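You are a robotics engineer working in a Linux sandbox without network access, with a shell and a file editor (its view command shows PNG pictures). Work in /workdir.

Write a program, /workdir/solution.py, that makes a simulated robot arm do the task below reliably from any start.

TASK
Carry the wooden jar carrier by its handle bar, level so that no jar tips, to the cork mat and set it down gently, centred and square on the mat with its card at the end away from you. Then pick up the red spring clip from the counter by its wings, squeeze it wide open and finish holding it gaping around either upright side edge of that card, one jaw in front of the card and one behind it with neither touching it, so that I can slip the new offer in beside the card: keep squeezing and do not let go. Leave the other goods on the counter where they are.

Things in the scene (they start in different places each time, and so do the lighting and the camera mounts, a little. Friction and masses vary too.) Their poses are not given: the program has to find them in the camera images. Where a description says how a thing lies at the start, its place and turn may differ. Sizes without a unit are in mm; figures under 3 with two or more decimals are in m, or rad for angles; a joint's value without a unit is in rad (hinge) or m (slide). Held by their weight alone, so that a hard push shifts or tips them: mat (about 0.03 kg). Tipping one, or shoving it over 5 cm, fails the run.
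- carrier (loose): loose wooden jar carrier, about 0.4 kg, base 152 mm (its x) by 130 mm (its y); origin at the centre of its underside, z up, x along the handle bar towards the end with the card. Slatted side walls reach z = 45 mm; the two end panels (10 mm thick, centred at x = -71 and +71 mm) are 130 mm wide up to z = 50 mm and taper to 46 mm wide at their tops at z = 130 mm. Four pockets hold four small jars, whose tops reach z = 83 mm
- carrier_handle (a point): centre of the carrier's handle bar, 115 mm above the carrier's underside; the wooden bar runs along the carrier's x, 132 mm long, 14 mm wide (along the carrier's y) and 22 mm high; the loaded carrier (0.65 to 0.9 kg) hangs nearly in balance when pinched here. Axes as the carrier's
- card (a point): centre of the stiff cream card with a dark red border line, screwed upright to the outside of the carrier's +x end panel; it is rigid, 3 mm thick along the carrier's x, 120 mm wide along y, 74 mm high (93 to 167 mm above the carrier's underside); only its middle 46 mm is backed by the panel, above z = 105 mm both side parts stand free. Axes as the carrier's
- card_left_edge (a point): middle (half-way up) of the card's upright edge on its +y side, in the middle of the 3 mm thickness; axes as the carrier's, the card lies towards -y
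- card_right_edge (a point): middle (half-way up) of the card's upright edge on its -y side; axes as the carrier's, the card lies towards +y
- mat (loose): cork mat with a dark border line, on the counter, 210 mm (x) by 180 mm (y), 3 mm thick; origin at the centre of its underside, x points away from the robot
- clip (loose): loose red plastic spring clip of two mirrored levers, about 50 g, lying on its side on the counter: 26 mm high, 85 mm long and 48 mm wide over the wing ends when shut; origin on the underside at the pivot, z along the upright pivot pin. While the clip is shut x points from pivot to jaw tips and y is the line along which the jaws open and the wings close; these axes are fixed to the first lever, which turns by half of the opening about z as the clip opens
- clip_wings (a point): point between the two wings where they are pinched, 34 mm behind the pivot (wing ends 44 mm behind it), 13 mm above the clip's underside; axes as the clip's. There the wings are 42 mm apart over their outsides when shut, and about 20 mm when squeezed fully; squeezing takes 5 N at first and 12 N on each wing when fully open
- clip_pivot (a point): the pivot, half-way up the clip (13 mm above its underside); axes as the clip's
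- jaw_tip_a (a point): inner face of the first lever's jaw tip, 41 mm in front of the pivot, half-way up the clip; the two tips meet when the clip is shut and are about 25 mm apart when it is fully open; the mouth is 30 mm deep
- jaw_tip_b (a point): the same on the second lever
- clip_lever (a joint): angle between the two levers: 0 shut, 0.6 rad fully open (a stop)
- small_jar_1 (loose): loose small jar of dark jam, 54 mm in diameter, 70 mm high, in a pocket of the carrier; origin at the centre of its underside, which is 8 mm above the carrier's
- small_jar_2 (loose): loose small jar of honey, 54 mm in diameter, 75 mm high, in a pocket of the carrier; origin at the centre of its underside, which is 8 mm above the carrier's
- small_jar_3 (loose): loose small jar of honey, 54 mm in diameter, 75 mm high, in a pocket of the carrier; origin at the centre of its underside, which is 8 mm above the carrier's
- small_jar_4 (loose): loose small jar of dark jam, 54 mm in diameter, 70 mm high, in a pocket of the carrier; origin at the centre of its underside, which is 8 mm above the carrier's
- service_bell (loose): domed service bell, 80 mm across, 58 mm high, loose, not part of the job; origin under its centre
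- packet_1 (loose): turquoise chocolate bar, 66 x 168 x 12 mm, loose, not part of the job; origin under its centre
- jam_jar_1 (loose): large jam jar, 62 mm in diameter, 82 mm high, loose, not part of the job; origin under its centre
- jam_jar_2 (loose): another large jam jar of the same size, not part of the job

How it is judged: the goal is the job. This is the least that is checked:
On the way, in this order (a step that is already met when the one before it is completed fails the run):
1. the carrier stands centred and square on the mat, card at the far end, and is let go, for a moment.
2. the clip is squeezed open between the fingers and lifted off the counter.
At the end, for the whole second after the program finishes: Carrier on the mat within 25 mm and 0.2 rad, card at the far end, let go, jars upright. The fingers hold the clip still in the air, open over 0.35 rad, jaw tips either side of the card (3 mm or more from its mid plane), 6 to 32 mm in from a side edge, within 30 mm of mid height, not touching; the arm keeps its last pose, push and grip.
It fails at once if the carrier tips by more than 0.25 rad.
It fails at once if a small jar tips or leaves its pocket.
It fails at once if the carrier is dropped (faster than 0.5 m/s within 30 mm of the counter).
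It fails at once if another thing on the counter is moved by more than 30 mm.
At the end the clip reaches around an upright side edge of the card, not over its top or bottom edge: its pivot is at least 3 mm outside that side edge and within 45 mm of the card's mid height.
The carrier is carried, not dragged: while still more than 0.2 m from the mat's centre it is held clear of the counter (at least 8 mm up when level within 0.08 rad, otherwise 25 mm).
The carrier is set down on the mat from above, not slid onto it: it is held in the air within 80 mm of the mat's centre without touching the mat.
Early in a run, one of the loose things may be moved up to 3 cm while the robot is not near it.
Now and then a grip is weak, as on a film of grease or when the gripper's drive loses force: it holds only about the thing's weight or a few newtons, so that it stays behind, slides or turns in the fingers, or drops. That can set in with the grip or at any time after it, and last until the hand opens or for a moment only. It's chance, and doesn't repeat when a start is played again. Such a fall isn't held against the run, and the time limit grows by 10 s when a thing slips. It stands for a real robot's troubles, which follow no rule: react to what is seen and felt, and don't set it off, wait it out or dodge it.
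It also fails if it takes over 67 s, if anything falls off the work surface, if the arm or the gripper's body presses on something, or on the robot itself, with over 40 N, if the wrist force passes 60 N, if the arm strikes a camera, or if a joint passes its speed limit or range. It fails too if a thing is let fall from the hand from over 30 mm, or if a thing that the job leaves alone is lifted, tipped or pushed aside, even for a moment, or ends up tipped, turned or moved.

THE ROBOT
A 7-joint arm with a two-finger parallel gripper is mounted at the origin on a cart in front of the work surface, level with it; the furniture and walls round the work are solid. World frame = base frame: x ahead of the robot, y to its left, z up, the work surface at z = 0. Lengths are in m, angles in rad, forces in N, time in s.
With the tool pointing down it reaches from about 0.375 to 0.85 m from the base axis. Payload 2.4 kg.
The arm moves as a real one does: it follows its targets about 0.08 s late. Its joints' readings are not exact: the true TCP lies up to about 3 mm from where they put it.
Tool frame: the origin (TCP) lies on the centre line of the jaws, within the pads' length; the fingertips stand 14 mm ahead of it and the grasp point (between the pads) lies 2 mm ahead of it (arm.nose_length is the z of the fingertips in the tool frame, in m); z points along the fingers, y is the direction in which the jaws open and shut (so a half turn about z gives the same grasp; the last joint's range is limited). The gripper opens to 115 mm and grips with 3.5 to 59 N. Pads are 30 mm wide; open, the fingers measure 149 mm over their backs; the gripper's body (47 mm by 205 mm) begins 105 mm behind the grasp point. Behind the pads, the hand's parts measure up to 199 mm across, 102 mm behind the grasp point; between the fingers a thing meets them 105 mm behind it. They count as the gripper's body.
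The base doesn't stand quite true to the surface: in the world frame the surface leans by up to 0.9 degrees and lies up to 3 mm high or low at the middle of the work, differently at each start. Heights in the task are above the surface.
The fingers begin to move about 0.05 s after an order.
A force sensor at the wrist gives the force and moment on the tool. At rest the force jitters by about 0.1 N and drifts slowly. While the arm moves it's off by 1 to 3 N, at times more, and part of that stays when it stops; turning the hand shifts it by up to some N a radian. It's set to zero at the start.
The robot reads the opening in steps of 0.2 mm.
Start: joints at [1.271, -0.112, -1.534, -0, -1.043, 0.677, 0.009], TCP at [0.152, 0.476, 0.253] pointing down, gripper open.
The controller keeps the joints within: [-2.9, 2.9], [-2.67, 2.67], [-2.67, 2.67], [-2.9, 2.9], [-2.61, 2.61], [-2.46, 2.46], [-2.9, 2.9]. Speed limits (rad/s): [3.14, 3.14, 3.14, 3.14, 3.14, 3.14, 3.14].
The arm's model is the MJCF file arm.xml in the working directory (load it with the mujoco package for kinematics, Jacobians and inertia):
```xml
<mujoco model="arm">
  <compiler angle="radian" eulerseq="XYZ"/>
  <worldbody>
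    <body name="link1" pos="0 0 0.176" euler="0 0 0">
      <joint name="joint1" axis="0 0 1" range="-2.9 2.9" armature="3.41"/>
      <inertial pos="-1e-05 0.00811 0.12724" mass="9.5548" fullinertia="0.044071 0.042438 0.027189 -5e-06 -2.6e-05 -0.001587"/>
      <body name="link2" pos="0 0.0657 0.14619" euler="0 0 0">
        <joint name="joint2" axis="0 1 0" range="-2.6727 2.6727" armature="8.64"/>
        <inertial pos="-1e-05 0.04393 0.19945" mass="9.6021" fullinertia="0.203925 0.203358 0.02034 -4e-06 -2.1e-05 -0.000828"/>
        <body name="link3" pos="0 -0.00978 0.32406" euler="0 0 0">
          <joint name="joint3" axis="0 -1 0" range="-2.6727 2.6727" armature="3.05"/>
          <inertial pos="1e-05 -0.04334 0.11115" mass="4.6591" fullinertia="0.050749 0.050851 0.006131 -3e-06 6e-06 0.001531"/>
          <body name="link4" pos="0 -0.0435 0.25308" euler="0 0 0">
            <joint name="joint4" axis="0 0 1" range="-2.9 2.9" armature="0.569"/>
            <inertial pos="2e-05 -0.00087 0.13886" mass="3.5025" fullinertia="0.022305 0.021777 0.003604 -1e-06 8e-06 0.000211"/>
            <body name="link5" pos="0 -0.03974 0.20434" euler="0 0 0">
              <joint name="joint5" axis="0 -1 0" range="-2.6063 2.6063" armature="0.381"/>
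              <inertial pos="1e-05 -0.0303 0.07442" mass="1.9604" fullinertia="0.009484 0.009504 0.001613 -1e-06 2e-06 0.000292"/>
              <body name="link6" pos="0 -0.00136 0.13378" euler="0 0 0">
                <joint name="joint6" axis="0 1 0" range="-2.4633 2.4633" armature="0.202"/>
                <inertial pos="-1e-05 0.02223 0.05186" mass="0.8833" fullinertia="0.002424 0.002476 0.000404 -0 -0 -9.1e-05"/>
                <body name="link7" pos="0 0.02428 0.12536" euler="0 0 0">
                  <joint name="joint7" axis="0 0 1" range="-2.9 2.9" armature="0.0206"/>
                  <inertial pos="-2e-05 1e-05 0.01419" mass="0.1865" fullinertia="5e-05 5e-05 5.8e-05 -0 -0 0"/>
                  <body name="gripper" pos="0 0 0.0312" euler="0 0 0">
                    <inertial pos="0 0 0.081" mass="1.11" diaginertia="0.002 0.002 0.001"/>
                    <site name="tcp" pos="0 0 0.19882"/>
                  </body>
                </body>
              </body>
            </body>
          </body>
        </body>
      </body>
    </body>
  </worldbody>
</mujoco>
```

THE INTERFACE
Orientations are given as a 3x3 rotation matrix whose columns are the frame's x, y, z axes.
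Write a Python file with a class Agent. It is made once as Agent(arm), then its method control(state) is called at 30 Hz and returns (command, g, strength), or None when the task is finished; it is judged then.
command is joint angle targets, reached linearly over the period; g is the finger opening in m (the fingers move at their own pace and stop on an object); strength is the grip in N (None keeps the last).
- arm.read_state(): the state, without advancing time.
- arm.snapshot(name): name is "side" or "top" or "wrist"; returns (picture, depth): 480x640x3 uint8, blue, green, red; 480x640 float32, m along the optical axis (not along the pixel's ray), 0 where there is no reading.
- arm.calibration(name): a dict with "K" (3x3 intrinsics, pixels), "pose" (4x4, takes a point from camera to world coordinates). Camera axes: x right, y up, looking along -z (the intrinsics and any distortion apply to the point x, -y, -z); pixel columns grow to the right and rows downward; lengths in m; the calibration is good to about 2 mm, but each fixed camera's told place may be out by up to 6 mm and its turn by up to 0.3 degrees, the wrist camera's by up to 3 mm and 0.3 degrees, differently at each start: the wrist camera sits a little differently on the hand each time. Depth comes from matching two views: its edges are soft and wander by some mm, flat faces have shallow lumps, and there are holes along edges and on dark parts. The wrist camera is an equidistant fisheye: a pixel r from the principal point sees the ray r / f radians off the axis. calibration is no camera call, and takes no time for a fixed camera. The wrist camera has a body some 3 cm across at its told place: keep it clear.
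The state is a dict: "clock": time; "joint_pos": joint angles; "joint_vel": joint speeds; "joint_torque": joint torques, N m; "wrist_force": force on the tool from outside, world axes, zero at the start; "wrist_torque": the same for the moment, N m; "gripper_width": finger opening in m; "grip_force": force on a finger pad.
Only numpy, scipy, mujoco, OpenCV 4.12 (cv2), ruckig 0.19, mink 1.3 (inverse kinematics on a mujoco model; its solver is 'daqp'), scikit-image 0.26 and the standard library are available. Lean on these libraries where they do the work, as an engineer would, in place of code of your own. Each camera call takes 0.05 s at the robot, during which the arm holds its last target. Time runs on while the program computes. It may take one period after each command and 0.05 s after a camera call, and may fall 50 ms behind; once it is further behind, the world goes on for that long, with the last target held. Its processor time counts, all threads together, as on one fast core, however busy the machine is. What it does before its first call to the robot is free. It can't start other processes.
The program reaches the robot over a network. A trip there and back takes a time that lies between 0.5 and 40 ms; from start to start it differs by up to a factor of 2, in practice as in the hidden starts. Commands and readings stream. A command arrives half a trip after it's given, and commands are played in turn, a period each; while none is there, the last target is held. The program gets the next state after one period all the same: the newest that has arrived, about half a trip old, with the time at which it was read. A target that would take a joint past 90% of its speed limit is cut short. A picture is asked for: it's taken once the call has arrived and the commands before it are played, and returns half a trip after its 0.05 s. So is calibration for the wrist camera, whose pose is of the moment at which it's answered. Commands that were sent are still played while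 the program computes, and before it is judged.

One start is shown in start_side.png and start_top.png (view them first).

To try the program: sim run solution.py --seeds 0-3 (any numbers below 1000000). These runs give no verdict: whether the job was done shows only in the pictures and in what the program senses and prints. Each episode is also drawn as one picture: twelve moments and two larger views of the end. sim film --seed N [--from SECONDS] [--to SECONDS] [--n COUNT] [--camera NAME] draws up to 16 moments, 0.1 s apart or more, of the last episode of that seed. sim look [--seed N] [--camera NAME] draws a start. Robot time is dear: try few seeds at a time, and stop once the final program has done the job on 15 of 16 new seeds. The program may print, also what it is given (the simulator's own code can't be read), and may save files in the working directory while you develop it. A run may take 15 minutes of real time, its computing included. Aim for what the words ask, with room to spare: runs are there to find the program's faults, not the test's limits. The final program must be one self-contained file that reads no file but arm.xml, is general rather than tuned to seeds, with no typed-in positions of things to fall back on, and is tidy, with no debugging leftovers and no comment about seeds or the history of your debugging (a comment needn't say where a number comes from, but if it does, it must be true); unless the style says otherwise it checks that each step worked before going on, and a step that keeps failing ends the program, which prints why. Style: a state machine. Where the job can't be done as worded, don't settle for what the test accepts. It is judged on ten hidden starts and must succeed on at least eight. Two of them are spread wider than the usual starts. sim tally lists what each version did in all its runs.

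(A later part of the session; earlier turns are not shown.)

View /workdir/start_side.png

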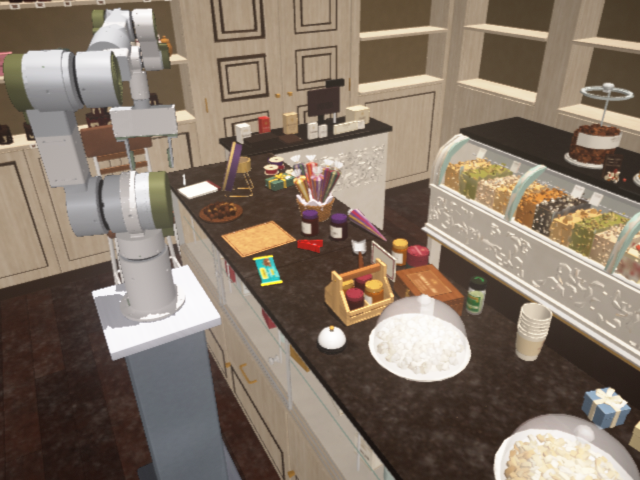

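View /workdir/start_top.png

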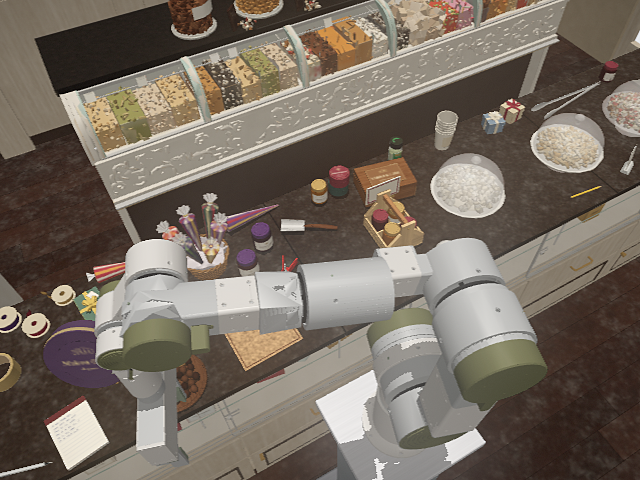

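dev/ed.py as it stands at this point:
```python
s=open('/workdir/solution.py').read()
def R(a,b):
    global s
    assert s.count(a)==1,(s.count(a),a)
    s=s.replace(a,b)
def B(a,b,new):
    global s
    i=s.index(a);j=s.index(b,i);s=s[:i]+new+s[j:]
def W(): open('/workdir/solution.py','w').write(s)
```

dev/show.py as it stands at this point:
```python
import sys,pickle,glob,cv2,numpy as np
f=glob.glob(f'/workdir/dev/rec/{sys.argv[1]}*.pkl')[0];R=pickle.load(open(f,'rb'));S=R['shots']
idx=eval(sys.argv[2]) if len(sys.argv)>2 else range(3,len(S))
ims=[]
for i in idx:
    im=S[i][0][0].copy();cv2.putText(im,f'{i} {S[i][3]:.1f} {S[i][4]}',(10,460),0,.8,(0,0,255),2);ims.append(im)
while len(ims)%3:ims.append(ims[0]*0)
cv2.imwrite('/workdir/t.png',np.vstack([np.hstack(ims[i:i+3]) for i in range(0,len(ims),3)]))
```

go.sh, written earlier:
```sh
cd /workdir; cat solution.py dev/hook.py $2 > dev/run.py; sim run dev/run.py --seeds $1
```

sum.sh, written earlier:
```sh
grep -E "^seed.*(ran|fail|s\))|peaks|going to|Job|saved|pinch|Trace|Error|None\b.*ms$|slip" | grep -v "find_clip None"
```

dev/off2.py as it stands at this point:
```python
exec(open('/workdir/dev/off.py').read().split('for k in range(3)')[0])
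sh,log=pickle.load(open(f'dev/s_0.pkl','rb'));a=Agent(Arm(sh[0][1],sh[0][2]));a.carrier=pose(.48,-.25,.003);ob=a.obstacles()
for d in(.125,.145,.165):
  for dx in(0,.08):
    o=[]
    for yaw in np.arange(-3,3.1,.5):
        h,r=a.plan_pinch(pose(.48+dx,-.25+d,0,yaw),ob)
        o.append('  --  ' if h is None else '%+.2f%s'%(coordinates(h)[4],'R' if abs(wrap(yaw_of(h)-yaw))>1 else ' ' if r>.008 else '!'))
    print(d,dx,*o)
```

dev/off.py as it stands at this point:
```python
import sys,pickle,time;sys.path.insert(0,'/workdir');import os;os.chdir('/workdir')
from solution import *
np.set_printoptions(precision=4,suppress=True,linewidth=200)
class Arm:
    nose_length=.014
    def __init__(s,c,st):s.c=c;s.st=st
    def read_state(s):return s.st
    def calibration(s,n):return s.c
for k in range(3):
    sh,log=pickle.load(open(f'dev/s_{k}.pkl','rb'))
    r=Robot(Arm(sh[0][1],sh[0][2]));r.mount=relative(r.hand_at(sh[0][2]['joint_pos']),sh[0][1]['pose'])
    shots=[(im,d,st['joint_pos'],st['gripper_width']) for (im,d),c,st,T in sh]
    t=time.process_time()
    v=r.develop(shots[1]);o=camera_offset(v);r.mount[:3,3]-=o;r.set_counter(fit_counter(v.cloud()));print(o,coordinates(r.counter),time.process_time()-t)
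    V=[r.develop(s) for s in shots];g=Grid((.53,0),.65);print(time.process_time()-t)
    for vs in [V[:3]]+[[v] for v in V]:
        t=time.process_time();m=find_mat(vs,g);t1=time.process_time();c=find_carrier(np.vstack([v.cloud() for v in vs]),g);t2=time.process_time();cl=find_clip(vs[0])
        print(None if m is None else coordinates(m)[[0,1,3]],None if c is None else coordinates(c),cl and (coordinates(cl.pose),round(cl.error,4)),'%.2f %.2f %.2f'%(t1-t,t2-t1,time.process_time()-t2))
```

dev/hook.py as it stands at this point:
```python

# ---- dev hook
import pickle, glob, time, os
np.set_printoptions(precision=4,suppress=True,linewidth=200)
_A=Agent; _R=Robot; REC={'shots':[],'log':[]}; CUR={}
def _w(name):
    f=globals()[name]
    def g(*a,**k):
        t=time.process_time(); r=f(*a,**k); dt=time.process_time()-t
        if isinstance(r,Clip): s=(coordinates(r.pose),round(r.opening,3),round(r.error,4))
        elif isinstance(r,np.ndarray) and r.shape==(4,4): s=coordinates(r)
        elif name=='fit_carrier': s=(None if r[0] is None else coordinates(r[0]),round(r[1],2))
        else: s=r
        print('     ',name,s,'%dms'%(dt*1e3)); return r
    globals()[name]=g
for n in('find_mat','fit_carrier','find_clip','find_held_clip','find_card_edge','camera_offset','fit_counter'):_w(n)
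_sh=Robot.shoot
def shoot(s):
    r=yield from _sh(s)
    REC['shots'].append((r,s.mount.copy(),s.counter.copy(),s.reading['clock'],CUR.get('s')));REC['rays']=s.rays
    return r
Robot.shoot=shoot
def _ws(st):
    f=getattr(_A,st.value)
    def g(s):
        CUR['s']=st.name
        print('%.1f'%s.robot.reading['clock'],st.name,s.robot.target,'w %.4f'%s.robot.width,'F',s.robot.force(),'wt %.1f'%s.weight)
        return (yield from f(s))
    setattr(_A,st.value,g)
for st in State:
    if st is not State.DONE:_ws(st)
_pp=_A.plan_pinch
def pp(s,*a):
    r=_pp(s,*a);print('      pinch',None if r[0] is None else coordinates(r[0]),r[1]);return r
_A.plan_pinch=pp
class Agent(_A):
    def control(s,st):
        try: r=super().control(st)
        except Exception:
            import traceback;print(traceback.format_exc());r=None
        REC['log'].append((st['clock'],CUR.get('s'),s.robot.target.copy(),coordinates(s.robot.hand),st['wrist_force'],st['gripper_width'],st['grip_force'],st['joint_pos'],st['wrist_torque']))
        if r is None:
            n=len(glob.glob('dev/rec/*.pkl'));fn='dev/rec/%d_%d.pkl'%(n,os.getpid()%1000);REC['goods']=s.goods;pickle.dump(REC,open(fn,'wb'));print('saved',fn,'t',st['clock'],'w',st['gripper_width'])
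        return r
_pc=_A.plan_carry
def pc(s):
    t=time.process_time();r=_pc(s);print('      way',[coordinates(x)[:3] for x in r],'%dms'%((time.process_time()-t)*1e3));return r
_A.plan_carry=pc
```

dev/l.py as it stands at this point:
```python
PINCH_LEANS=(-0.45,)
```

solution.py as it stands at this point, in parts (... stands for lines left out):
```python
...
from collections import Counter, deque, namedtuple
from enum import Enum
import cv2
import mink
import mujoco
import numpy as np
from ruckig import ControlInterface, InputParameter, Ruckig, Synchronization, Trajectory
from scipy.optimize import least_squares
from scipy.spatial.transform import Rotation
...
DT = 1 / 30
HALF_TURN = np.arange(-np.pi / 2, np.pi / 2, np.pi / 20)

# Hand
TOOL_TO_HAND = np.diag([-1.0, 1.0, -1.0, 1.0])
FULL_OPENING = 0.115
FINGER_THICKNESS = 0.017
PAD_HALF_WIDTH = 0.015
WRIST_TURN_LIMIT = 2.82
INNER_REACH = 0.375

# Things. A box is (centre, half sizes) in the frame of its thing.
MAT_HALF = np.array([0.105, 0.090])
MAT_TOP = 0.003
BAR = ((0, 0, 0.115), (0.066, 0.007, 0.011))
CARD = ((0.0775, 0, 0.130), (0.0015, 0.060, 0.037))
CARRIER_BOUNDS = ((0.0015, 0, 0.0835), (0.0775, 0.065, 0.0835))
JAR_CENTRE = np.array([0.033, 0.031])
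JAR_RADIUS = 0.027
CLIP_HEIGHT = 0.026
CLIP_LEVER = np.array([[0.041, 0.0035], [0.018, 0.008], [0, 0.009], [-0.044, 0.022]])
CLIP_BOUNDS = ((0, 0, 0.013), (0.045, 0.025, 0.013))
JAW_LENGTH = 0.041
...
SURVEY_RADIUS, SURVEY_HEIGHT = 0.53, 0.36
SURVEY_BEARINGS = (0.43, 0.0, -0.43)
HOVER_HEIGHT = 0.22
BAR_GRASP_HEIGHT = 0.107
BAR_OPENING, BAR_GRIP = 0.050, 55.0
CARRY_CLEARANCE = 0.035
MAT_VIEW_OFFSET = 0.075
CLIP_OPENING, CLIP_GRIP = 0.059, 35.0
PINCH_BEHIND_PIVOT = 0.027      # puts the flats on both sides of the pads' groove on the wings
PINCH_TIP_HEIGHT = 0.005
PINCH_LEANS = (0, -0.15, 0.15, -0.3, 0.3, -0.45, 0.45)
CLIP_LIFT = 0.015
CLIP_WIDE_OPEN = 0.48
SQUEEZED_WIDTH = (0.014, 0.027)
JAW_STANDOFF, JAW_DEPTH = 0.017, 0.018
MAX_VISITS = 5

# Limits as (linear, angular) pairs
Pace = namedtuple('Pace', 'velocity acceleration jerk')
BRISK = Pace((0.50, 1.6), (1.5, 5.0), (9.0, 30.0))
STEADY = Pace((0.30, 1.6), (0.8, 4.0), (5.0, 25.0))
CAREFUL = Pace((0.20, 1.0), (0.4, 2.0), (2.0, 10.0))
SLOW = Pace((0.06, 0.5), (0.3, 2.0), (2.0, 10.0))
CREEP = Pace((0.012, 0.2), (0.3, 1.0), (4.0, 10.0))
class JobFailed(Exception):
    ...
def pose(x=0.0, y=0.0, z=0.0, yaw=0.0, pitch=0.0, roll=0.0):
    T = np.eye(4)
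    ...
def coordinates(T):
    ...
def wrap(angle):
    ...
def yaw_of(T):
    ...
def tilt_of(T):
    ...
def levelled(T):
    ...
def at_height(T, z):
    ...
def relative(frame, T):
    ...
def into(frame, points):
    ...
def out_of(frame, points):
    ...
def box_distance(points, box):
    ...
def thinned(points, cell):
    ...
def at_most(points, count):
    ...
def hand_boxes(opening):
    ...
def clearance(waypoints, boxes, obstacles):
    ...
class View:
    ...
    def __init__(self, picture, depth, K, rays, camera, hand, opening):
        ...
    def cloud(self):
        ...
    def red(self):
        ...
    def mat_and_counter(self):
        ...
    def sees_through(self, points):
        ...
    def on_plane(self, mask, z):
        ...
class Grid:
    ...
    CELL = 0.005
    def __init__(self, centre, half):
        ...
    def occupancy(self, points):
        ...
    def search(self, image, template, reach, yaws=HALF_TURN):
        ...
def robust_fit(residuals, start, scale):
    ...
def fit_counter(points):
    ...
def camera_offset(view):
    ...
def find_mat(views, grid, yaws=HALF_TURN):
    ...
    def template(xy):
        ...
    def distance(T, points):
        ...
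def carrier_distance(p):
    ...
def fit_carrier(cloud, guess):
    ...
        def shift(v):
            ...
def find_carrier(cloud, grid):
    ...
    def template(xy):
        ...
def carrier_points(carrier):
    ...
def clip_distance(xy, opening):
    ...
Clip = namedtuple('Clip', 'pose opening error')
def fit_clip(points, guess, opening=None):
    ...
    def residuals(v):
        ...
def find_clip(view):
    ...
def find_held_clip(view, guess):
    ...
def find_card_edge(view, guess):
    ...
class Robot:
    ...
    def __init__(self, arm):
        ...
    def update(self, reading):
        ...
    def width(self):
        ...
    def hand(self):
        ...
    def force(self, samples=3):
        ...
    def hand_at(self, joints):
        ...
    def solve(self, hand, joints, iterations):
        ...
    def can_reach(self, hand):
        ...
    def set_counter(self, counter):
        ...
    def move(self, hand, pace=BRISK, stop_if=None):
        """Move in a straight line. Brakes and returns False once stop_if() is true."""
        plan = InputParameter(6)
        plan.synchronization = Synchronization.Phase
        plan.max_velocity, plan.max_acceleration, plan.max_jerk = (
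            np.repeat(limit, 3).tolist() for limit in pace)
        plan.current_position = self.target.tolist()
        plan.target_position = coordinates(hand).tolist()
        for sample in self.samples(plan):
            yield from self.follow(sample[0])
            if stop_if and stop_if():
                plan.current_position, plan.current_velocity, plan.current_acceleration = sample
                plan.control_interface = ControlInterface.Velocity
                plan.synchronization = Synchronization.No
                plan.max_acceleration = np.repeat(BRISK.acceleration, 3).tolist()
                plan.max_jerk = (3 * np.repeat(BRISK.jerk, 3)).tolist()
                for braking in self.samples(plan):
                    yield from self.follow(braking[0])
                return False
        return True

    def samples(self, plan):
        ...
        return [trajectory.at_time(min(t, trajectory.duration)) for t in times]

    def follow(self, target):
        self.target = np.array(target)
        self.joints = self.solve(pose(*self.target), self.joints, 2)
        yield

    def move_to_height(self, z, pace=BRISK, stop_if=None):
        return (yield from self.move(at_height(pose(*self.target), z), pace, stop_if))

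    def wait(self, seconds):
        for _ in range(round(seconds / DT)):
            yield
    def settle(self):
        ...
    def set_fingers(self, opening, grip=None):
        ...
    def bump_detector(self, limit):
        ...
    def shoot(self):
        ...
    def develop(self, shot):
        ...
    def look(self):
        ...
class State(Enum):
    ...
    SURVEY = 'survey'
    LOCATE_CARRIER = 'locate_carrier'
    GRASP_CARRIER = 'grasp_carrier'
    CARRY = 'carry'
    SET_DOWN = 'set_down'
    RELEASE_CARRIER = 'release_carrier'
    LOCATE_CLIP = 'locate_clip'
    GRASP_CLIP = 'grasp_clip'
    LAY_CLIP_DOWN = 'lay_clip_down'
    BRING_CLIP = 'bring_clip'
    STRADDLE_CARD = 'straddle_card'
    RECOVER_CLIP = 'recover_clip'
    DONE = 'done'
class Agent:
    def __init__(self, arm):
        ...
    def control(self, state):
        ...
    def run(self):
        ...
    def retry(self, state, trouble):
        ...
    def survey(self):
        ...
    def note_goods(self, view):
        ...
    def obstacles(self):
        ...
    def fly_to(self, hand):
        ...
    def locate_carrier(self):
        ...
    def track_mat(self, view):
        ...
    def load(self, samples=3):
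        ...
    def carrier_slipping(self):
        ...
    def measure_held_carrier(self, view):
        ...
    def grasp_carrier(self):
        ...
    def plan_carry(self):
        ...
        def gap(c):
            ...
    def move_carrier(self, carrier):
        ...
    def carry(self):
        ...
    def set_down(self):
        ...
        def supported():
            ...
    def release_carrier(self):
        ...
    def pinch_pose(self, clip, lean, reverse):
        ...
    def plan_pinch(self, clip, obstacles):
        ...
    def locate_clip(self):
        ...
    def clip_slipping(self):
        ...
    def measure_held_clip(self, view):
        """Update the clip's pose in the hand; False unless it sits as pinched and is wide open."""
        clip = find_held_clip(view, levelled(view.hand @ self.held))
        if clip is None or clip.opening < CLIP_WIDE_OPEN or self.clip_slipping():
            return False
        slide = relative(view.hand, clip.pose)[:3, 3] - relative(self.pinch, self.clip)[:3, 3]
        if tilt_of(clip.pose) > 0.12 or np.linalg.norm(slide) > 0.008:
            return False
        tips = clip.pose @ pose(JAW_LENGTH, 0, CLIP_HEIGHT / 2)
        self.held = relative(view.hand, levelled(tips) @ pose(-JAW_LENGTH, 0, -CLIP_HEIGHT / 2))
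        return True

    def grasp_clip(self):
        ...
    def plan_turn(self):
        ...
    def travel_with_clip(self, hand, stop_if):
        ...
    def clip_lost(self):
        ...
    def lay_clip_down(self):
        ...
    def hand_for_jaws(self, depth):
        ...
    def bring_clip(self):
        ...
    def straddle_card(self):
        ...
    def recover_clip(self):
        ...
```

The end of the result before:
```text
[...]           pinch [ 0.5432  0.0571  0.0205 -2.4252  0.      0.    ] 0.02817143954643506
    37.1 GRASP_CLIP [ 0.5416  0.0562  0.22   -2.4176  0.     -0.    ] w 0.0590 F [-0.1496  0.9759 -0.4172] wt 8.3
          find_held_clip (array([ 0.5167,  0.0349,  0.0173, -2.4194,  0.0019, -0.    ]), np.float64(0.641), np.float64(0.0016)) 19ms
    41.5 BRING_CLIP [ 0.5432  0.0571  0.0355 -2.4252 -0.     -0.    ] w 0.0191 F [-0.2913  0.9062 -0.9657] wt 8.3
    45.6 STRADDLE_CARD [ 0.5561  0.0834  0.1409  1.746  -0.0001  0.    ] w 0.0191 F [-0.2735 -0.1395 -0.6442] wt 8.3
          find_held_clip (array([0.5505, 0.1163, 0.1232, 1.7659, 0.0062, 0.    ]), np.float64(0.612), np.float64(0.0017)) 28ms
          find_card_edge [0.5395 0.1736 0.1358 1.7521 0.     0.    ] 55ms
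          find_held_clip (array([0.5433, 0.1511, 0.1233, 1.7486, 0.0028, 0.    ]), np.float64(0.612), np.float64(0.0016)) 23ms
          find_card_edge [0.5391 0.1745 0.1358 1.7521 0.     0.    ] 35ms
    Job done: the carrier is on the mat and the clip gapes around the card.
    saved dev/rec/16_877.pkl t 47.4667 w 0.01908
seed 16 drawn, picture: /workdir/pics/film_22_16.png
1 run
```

```bash
cd /workdir; cat > dev/e5.py <<'E'
from ed import *
R("""        slide = relative(view.hand, clip.pose)[:3, 3] - relative(self.pinch, self.clip)[:3, 3]
""","""        expected = relative(self.pinch, self.clip @ pose(x=SQUEEZE_ADVANCE))
        slide = relative(view.hand, clip.pose)[:3, 3] - expected[:3, 3]
""")
R("CLIP_LIFT =","SQUEEZE_ADVANCE = 0.007         # the wing ends swing back on the pads and push the clip ahead\nCLIP_LIFT =")
R("np.linalg.norm(slide) > 0.008","np.linalg.norm(slide) > 0.009")
W()
E
cd dev; python e5.py; cd ..
cat > dev/off3.py <<'E'
exec(open('/workdir/dev/off.py').read().split('for k in range(3)')[0])
import glob
sh,log=pickle.load(open(f'dev/s_0.pkl','rb'));r=Robot(Arm(sh[0][1],sh[0][2]))
for f in sorted(glob.glob('dev/rec/*.pkl'))[-int(sys.argv[1]):]:
    R=pickle.load(open(f,'rb'));r.rays=R['rays'];S=R['shots'];r.mount,r.counter=S[-1][1:3]
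    v=r.develop(S[1][0]);m=find_mat([r.develop(s[0]) for s in S[:3]],Grid((.53,0),.65))
    o=[f]
    if m is not None:
      gbm=[];gbc=[]
      for s in S:
        v=r.develop(s[0]);low=v.valid&(abs(v.points[...,2])<.006);d=box_distance(into(m,v.points[low])[:,:2],(0,MAT_HALF));gb=(v.colour[...,1]-v.colour[...,0])[low]
        if (d<-.035).sum()>500 or s[4]=='SURVEY':gbm.append(gb[d<-.035])
        gbc.append(gb[(d>.035)&(d<.1)])
      o+=['mat',np.percentile(np.hstack(gbm),[1,10,50]),'ctr',np.percentile(np.hstack(gbc),[50,90,99])]
    v=r.develop(S[-1][0]);p=v.in_hand
    cl=(p[...,0]>.02)&(p[...,0]<.08)&(abs(p[...,1])<.02)&(p[...,2]>-.02)&(p[...,2]<.012)&v.valid&v.red()
    c=v.colour[cl];card=(p[...,0]>.04)&(p[...,0]<.11)&(abs(p[...,1])<.012)&(p[...,2]>.018)&(p[...,2]<.04)&v.valid
    print(*o,'red',cl.sum(),np.median(c,0),'card',card.sum())
E
python dev/off3.py 30
echo "PINCH_LEANS=(0.45,)" > dev/l.py; bash dev/go.sh 5 dev/l.py | sed -n '1,2p;/LOCATE_CLIP/,$p' | cut -c1-170
echo "PINCH_LEANS=(-0.45,)" > dev/l.py; bash dev/go.sh 7 dev/l.py | sed -n '1,2p;/LOCATE_CLIP/,$p' | cut -c1-170
```

```text
dev/rec/0_319.pkl mat [ 55.  68. 105.] ctr [15. 22. 32.] red 2056 [ 19.  35. 200.] card 1144
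dev/rec/10_644.pkl mat [54. 65. 92.] ctr [14. 22. 28.] red 2142 [ 15.  25. 218.] card 1137
dev/rec/11_671.pkl mat [47. 58. 81.] ctr [11. 16. 22.] red 2119 [ 12.  17. 190.] card 1077
dev/rec/12_722.pkl mat [51. 60. 88.] ctr [12. 16. 72.] red 1922 [ 18.  28. 221.] card 895
dev/rec/13_749.pkl mat [46.81 55.   95.  ] ctr [13. 21. 33.] red 2175 [ 21.  31. 196.] card 1156
dev/rec/14_778.pkl mat [77. 85. 92.] ctr [14. 19. 23.] red 1996 [ 19.  35. 250.] card 1091
dev/rec/15_853.pkl mat [38. 46. 83.] ctr [14. 18. 22.] red 758 [  0.  30. 255.] card 0
dev/rec/16_877.pkl mat [27. 50. 83.] ctr [14. 20. 42.] red 2128 [ 14.  25. 192.] card 1129
dev/rec/1_384.pkl mat [ 75. 100. 107.] ctr [15. 19. 23.] red 2155 [  1.  10. 193.] card 1160
dev/rec/2_408.pkl mat [ 90. 101. 108.] ctr [14. 19. 28.] red 2155 [  7.  15. 190.] card 1097
dev/rec/3_410.pkl mat [42. 56. 84.] ctr [12. 17. 22.] red 2215 [ 13.  21. 220.] card 1180
dev/rec/4_503.pkl mat [30. 36. 76.] ctr [14. 20. 25.] red 2196 [  8.   17.  194.5] card 1166
dev/rec/5_500.pkl mat [43. 54. 92.] ctr [11. 16. 21.] red 2017 [ 11.  17. 178.] card 1214
dev/rec/6_505.pkl mat [55. 66. 88.] ctr [14. 19. 29.] red 2141 [  4.  12. 196.] card 1196
dev/rec/7_504.pkl mat [55. 67. 93.] ctr [13. 19. 27.] red 2152 [ 15.  25. 217.] card 1131
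dev/rec/8_537.pkl mat [38. 46. 82.] ctr [13. 18. 27.] red 2139 [  7.  16. 226.] card 1250
dev/rec/9_534.pkl mat [ 72.  93. 100.] ctr [13. 18. 23.] red 2186 [  4.  22. 254.] card 1090
seed 5: ran (30.31 s, 0.72 s of it while the program computed)
  peaks (forces smoothed over 0.04 s; joint_speed as a share of its limit): {'wrist_N': 9.75, 'joint_speed': 0.44}
    18.7 LOCATE_CLIP [ 0.4924  0.244   0.22   -0.2293  0.      0.    ] w 0.1145 F [ 0.4795 -0.594  -0.7084] wt 7.6
          find_clip (array([ 0.5638,  0.0509,  0.0011,  0.0398,  0.0146, -0.    ]), 0.0, np.float64(0.0014)) 31ms
          pinch [0.5421 0.0501 0.0252 0.0398 0.45   0.    ] 0.006492115468760204
    19.9 GRASP_CLIP [0.5357 0.0494 0.22   0.0436 0.     0.    ] w 0.0590 F [ 0.4371 -0.2311 -0.19  ] wt 7.6
          find_held_clip (array([ 0.5716,  0.0506,  0.0154,  0.0523, -0.0108,  0.    ]), np.float64(0.641), np.float64(0.0017)) 24ms
    24.8 BRING_CLIP [ 0.5421  0.0501  0.0402  0.0398  0.45   -0.    ] w 0.0191 F [ 0.7214 -0.3184 -1.4353] wt 7.6
    27.1 STRADDLE_CARD [ 0.5576  0.0752  0.146   1.328   0.4496 -0.0001] w 0.0191 F [ 0.099   0.0875 -1.0108] wt 7.6
          find_held_clip (array([ 0.565 ,  0.1032,  0.1223,  1.3224, -0.0173,  0.    ]), np.float64(0.61), np.float64(0.0018)) 23ms
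          find_card_edge [0.5786 0.1627 0.1349 1.3398 0.     0.    ] 54ms
          find_held_clip (array([ 0.5736,  0.1401,  0.1211,  1.3667, -0.0156,  0.    ]), np.float64(0.617), np.float64(0.0018)) 28ms
          find_card_edge [0.5776 0.1601 0.1349 1.3398 0.     0.    ] 27ms
    Job done: the carrier is on the mat and the clip gapes around the card.
    saved dev/rec/17_931.pkl t 29.0083 w 0.01908
seed 5 drawn, picture: /workdir/pics/film_23_5.png
1 run
seed 7: ran (29.97 s, 0.55 s of it while the program computed)
  peaks (forces smoothed over 0.04 s; joint_speed as a share of its limit): {'wrist_N': 9.08, 'joint_speed': 0.9}
    18.0 LOCATE_CLIP [ 0.429   0.2353  0.22    0.1664 -0.     -0.    ] w 0.1148 F [-0.1741 -0.5704 -0.7478] wt 7.0
          find_clip (array([ 0.5658,  0.0551,  0.002 , -0.432 ,  0.025 , -0.    ]), 0.0, np.float64(0.0016)) 35ms
          pinch [ 0.5364  0.0687  0.0262 -0.432  -0.45    0.    ] 0.010416409713631794
    19.1 GRASP_CLIP [ 0.5174  0.0589  0.22   -0.4429 -0.     -0.    ] w 0.0590 F [-0.1041 -0.654  -0.3878] wt 7.0
          find_held_clip (array([ 0.5753,  0.0515,  0.0188, -0.4229,  0.0034, -0.    ]), np.float64(0.658), np.float64(0.0019)) 23ms
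    24.0 BRING_CLIP [ 0.5364  0.0687  0.0412 -0.432  -0.45    0.    ] w 0.0189 F [-0.5643 -0.7243 -1.0481] wt 7.0
    26.8 STRADDLE_CARD [ 0.5568  0.092   0.1447  1.7303 -0.4494 -0.0005] w 0.0189 F [-0.1564 -0.1745 -0.9944] wt 7.0
          find_held_clip (array([ 0.5503,  0.1308,  0.1221,  1.7428, -0.0016,  0.    ]), np.float64(0.592), np.float64(0.002)) 15ms
          find_card_edge [0.539  0.1926 0.1353 1.7382 0.     0.    ] 49ms
          find_held_clip (array([ 0.5424,  0.1697,  0.1222,  1.7406, -0.0043, -0.    ]), np.float64(0.588), np.float64(0.0015)) 26ms
          find_card_edge [0.5389 0.1925 0.1353 1.7382 0.     0.    ] 38ms
    Job done: the carrier is on the mat and the clip gapes around the card.
    saved dev/rec/18_954.pkl t 28.675 w 0.018921
seed 7 drawn, picture: /workdir/pics/film_24_7.png
1 run
```

```bash
cd /workdir; sed -i 's/gb=(v.colour\[...,1\]-v.colour\[...,0\])\[low\]/gb=(0.8*v.colour[...,1]-v.colour[...,0])[low]/; s/(d>.035)&(d<.1)/(d>.03)\&(d<.06)/' dev/off3.py; python dev/off3.py 30 | cut -c1-90
cat > dev/e6.py <<'E'
from ed import *
B("        for sample in self.samples(plan):","    def move_to_height",'''        for sample in self.play(plan):
            yield
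            if stop_if and stop_if():
                plan.current_position, plan.current_velocity, plan.current_acceleration = sample
                plan.control_interface = ControlInterface.Velocity
                plan.synchronization = Synchronization.No
                plan.max_acceleration = np.repeat(BRISK.acceleration, 3).tolist()
                plan.max_jerk = (3 * np.repeat(BRISK.jerk, 3)).tolist()
                yield from self.play(plan)
                return False
        return True

    def play(self, plan):
        """Set the joint targets along a plan, period by period, and yield each sample.
        The plan's clock is slowed wherever a joint would turn too fast."""
        trajectory = Trajectory(6)
        self.planner.calculate(plan, trajectory)
        time, step = 0.0, DT
        while time < trajectory.duration:
            time = min(time + step, trajectory.duration)
            sample = trajectory.at_time(time)
            self.target, before = np.array(sample[0]), self.joints
            self.joints = self.solve(pose(*self.target), before, 2)
            speed = np.abs(self.joints - before).max() / step
            step = DT * JOINT_SPEED / np.clip(speed, JOINT_SPEED, 4 * JOINT_SPEED)
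            yield sample

''')
R("INNER_REACH = 0.375\n","JOINT_SPEED = 2.0\nINNER_REACH = 0.375\n")
W()
E
cd dev; python e6.py
```

```text
dev/rec/0_319.pkl mat [32.6 40.4 60.2] ctr [ 3.8  8.2 14.8] red 2056 [ 19.  35. 200.] card
dev/rec/10_644.pkl mat [30.  36.2 47.8] ctr [ 2.8  6.4 10.6] red 2142 [ 15.  25. 218.] car
dev/rec/11_671.pkl mat [16.2 26.4 35.6] ctr [0.8 4.2 6.8] red 2119 [ 12.  17. 190.] card 1
dev/rec/12_722.pkl mat [26.4 32.2 43.2] ctr [  1.6     5.2   169.928] red 1922 [ 18.  28. 
dev/rec/13_749.pkl mat [26.  31.4 51.8] ctr [2.  6.2 9.8] red 2175 [ 21.  31. 196.] card 1
dev/rec/14_778.pkl mat [30.6 40.2 46.8] ctr [2.2 5.6 8.4] red 1996 [ 19.  35. 250.] card 1
dev/rec/15_853.pkl mat [19.4 24.4 38. ] ctr [1.6 5.  7.4] red 758 [  0.  30. 255.] card 0
dev/rec/16_877.pkl mat [-7.  26.2 40.2] ctr [ 2.8  7.  22. ] red 2128 [ 14.  25. 192.] car
dev/rec/17_931.pkl mat [29.8 37.4 46.8] ctr [3.  6.4 9. ] red 932 [ 5.  9. 95.] card 335
dev/rec/18_954.pkl mat [19.2 24.4 37.8] ctr [1.8 5.  7.4] red 775 [  0.  21. 255.] card 0
dev/rec/1_384.pkl mat [41.322 53.2   61.4  ] ctr [ 4.4  7.8 10.8] red 2155 [  1.  10. 193.
dev/rec/2_408.pkl mat [47.  56.4 62. ] ctr [3.6 6.6 9. ] red 2155 [  7.  15. 190.] card 10
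dev/rec/3_410.pkl mat [22.4 31.2 44.6] ctr [ 1.2  4.6 12.8] red 2215 [ 13.  21. 220.] card
dev/rec/4_503.pkl mat [13.4 18.2 37.6] ctr [ 1.6  4.8 13.8] red 2196 [  8.   17.  194.5] c
dev/rec/5_500.pkl mat [23.6 30.2 49.2] ctr [1.6 4.8 8. ] red 2017 [ 11.  17. 178.] card 12
dev/rec/6_505.pkl mat [30.  37.8 47.4] ctr [3.  6.6 9.4] red 2141 [  4.  12. 196.] card 11
dev/rec/7_504.pkl mat [30.4 37.2 48.6] ctr [ 2.6  6.  10.2] red 2152 [ 15.  25. 217.] card
dev/rec/8_537.pkl mat [19.2 24.2 37.2] ctr [1.6 4.8 7.4] red 2139 [  7.  16. 226.] card 12
dev/rec/9_534.pkl mat [39.8 49.4 55.6] ctr [2.  5.6 8.8] red 2186 [  4.  22. 254.] card 10
```

```bash
cd /workdir; cat > dev/e7.py <<'E'
from ed import *
R("        cork = ((green - blue > 38) & (red >= green)).astype(np.uint8)\n","        yellowish = green - blue > np.minimum(15 + green // 5, 45)\n        cork = (yellowish & (red >= green)).astype(np.uint8)\n")
W()
E
cd dev; python e7.py; cd ..; bash dev/go.sh 100-107 > dev/o.txt; bash dev/sum.sh < dev/o.txt; grep way dev/o.txt
```

```text
seed 100: ran (30.78 s, 0.87 s of it while the program computed)
  peaks (forces smoothed over 0.04 s; joint_speed as a share of its limit): {'wrist_N': 9.62, 'joint_speed': 0.64}
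          pinch [ 0.6035  0.0018  0.0196 -1.8989  0.      0.    ] 0.03230838732447793
    Job done: the carrier is on the mat and the clip gapes around the card.
    saved dev/rec/21_28.pkl t 29.4167 w 0.01908
seed 101: ran (29.22 s, 0.57 s of it while the program computed)
  peaks (forces smoothed over 0.04 s; joint_speed as a share of its limit): {'wrist_N': 10.58, 'joint_speed': 0.55}
          pinch [ 0.556  -0.0409  0.0201  0.3336  0.      0.    ] 0.06290367142266687
    Job done: the carrier is on the mat and the clip gapes around the card.
    saved dev/rec/19_19.pkl t 27.9083 w 0.01908
seed 102: ran (39.76 s, 1.04 s of it while the program computed)
  peaks (forces smoothed over 0.04 s; joint_speed as a share of its limit): {'wrist_N': 9.44, 'joint_speed': 0.64}
          find_mat None 29ms
    19.0 s: the carrier is not centred and square; going to GRASP_CARRIER
          pinch [ 0.5044  0.0652  0.02   -0.6917  0.      0.    ] 0.03294984374498968
    Job done: the carrier is on the mat and the clip gapes around the card.
    saved dev/rec/22_23.pkl t 38.45 w 0.01908
seed 103: ran (30.8 s, 0.67 s of it while the program computed)
  peaks (forces smoothed over 0.04 s; joint_speed as a share of its limit): {'wrist_N': 9.68, 'joint_speed': 0.52}
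          pinch [ 0.6251  0.0968  0.0208 -1.7089  0.      0.    ] 0.008280069066123516
    Job done: the carrier is on the mat and the clip gapes around the card.
    saved dev/rec/20_24.pkl t 29.4917 w 0.01908
seed 104: ran (30.63 s, 0.76 s of it while the program computed)
  peaks (forces smoothed over 0.04 s; joint_speed as a share of its limit): {'wrist_N': 9.41, 'joint_speed': 0.64}
          pinch [ 0.5576 -0.0385  0.0195 -2.0455  0.      0.    ] 0.05418890810569276
    Job done: the carrier is on the mat and the clip gapes around the card.
    saved dev/rec/23_53.pkl t 29.2833 w 0.01908
seed 105: ran (30.57 s, 0.87 s of it while the program computed)
  peaks (forces smoothed over 0.04 s; joint_speed as a share of its limit): {'wrist_N': 9.81, 'joint_speed': 0.64}
          pinch [ 0.5182 -0.0387  0.0236  0.5095 -0.3     0.    ] 0.009704378426833204
    Job done: the carrier is on the mat and the clip gapes around the card.
    saved dev/rec/25_61.pkl t 29.275 w 0.01908
seed 106: ran (29.18 s, 0.57 s of it while the program computed)
  peaks (forces smoothed over 0.04 s; joint_speed as a share of its limit): {'wrist_N': 9.09, 'joint_speed': 0.45}
          pinch [ 0.4707 -0.0522  0.0199 -0.0088  0.      0.    ] 0.012335889155324995
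    Job done: the carrier is on the mat and the clip gapes around the card.
    saved dev/rec/24_64.pkl t 27.8833 w 0.01908
seed 107: ran (30.28 s, 0.7 s of it while the program computed)
  peaks (forces smoothed over 0.04 s; joint_speed as a share of its limit): {'wrist_N': 8.74, 'joint_speed': 0.48}
          pinch [ 0.5387 -0.0348  0.0202  0.3265  0.      0.    ] 0.06354572161768011
    Job done: the carrier is on the mat and the clip gapes around the card.
    saved dev/rec/26_77.pkl t 28.9833 w 0.01908
          way [array([0.4887, 0.2048, 0.0491]), array([ 0.4396, -0.0171,  0.0491]), array([ 0.4705, -0.239 ,  0.0491])] 87ms
          way [array([ 0.49  , -0.167 ,  0.0609]), array([ 0.4525, -0.001 ,  0.0609]), array([0.4949, 0.1649, 0.0609])] 74ms
          way [array([0.4417, 0.2246, 0.0608]), array([ 0.446 , -0.2407,  0.0608])] 91ms
          way [array([ 0.447 , -0.3174,  0.038 ]), array([ 0.4261, -0.3182,  0.038 ])] 26ms
          way [array([ 0.4918, -0.1585,  0.0607]), array([0.464 , 0.1276, 0.0607])] 75ms
          way [array([0.4747, 0.1967, 0.0634]), array([0.4251, 0.0072, 0.0634]), array([ 0.4554, -0.1823,  0.0634])] 90ms
          way [array([0.4518, 0.1784, 0.0606]), array([ 0.4484, -0.1771,  0.0606])] 86ms
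          way [array([ 0.4959, -0.181 ,  0.0634]), array([0.4361, 0.1521, 0.0634])] 71ms
          way [array([0.4961, 0.1937, 0.0611]), array([0.4561, 0.1937, 0.0611]), array([ 0.4147, -0.152 ,  0.0611])] 71ms
```

```bash
cd /workdir; awk '/^seed 102: ran/,/LOCATE_CLIP/' dev/o.txt | cut -c1-150; python dev/show.py 22_ "range(3,9)"; ls -t pics | head -10
```

View /workdir/t.png

```text
seed 102: ran (39.76 s, 1.04 s of it while the program computed)
  peaks (forces smoothed over 0.04 s; joint_speed as a share of its limit): {'wrist_N': 9.44, 'joint_speed': 0.64}
  printed:
    0.0 SURVEY [0.1497 0.4712 0.244  1.2622 0.0181 0.0012] w 0.1153 F [-0.0685 -0.3819 -0.3099] wt 0.0
          camera_offset [ 0.0009 -0.0003  0.    ] 8ms
          fit_counter [ 0.      0.     -0.0043  0.     -0.0032  0.005 ] 5ms
          find_clip (array([ 0.5278,  0.0483,  0.0009, -0.6919,  0.0276,  0.    ]), 0.0, np.float64(0.0025)) 75ms
          find_clip (array([ 0.5254,  0.0477, -0.0002, -0.6797,  0.0571, -0.    ]), 0.0, np.float64(0.0017)) 51ms
          find_clip (array([ 0.5241,  0.0457, -0.0012, -0.6904,  0.0207, -0.    ]), 0.0, np.float64(0.0025)) 79ms
          find_mat [ 0.4484 -0.3156  0.003   0.0314  0.      0.    ] 94ms
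          fit_carrier (array([ 0.4423,  0.224 ,  0.0012, -0.1476,  0.0034,  0.0125]), np.float64(0.98)) 31ms
    4.7 LOCATE_CARRIER [ 0.4828 -0.2191  0.3637 -0.      0.003  -0.0051] w 0.1150 F [-0.0901  0.065  -0.3033] wt 0.0
          fit_carrier (array([ 0.4436,  0.2251,  0.0017, -0.1357, -0.0027,  0.003 ]), np.float64(0.99)) 76ms
    6.8 GRASP_CARRIER [ 0.4175  0.2277  0.22   -0.1476  0.     -0.    ] w 0.1150 F [-0.0057 -0.1744 -0.3052] wt 0.0
          fit_carrier (array([ 0.4415,  0.2237,  0.0157, -0.1347,  0.0016,  0.0047]), np.float64(0.99)) 47ms
    10.4 CARRY [ 0.4432  0.2248  0.1237 -0.1357 -0.      0.    ] w 0.0137 F [-0.7683 -0.1172 -7.8947] wt 7.5
          way [array([0.4417, 0.2246, 0.0608]), array([ 0.446 , -0.2407,  0.0608])] 91ms
          fit_carrier (array([ 0.4456, -0.2382,  0.0611,  0.0391, -0.0013,  0.0042]), np.float64(0.99)) 43ms
          find_mat None 29ms
    14.9 SET_DOWN [ 0.4491 -0.3156  0.1454  0.0314  0.0027 -0.    ] w 0.0137 F [-0.943   0.9325 -8.9642] wt 7.5
          fit_carrier (array([ 0.4479, -0.3153,  0.0373,  0.0445, -0.0006,  0.0045]), np.float64(0.99)) 43ms
    16.9 RELEASE_CARRIER [ 0.4491 -0.3156  0.108   0.0314  0.0027 -0.    ] w 0.0137 F [-2.3174  2.4096  6.1965] wt 7.5
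    18.3 LOCATE_CARRIER [ 0.4491 -0.3156  0.22    0.0314  0.0027 -0.    ] w 0.0499 F [0.0854 0.0994 1.1481] wt 7.5
          fit_carrier (array([ 0.4489, -0.3179,  0.0033,  0.0281,  0.0011, -0.0007]), np.float64(0.99)) 38ms
          find_mat [ 0.4262 -0.3218  0.003   0.0349  0.      0.    ] 19ms
    19.0 s: the carrier is not centred and square; going to GRASP_CARRIER
    19.0 GRASP_CARRIER [ 0.4236 -0.3167  0.22    0.0314 -0.      0.    ] w 0.1145 F [-0.009   0.0735 -0.6859] wt 7.5
          fit_carrier (array([ 0.447 , -0.3167,  0.0167,  0.0404,  0.0037, -0.0027]), np.float64(0.99)) 55ms
    22.6 CARRY [ 0.449  -0.3178  0.1253  0.0281  0.     -0.    ] w 0.0137 F [-0.2699  0.181  -7.78  ] wt 7.3
          way [array([ 0.447 , -0.3174,  0.038 ]), array([ 0.4261, -0.3182,  0.038 ])] 26ms
          fit_carrier (array([ 0.4264, -0.3173,  0.0389,  0.034 , -0.0023, -0.0042]), np.float64(0.99)) 39ms
          find_mat [ 0.4249 -0.3208  0.003   0.0316  0.      0.    ] 23ms
    24.3 SET_DOWN [ 0.4256 -0.3208  0.1459  0.0316 -0.0002  0.    ] w 0.0137 F [ 0.136   0.2569 -7.2845] wt 7.3
          fit_carrier (array([ 0.4243, -0.3183,  0.0377,  0.0223, -0.0006, -0.0023]), np.float64(0.99)) 39ms
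    26.3 RELEASE_CARRIER [ 0.4256 -0.3208  0.1088  0.0316 -0.0002  0.    ] w 0.0137 F [-2.0534  1.5261  3.8592] wt 7.3
    27.7 LOCATE_CARRIER [ 0.4256 -0.3208  0.22    0.0316 -0.0002  0.    ] w 0.0499 F [0.0474 0.1369 0.7717] wt 7.3
          fit_carrier (array([ 0.4252, -0.3217,  0.0031,  0.0332, -0.0005, -0.0039]), np.float64(0.99)) 43ms
          find_mat [ 0.4261 -0.322   0.003   0.0349  0.      0.    ] 27ms
    28.4 LOCATE_CLIP [ 0.3997 -0.3218  0.22    0.0314  0.      0.    ] w 0.1145 F [-0.2027  0.0187 -0.9014] wt 7.3
film_32_107.png
film_32_106.png
film_32_105.png
film_32_104.png
film_32_103.png
film_32_102.png
film_32_101.png
film_32_100.png
film_24_7.png
film_23_5.png
```

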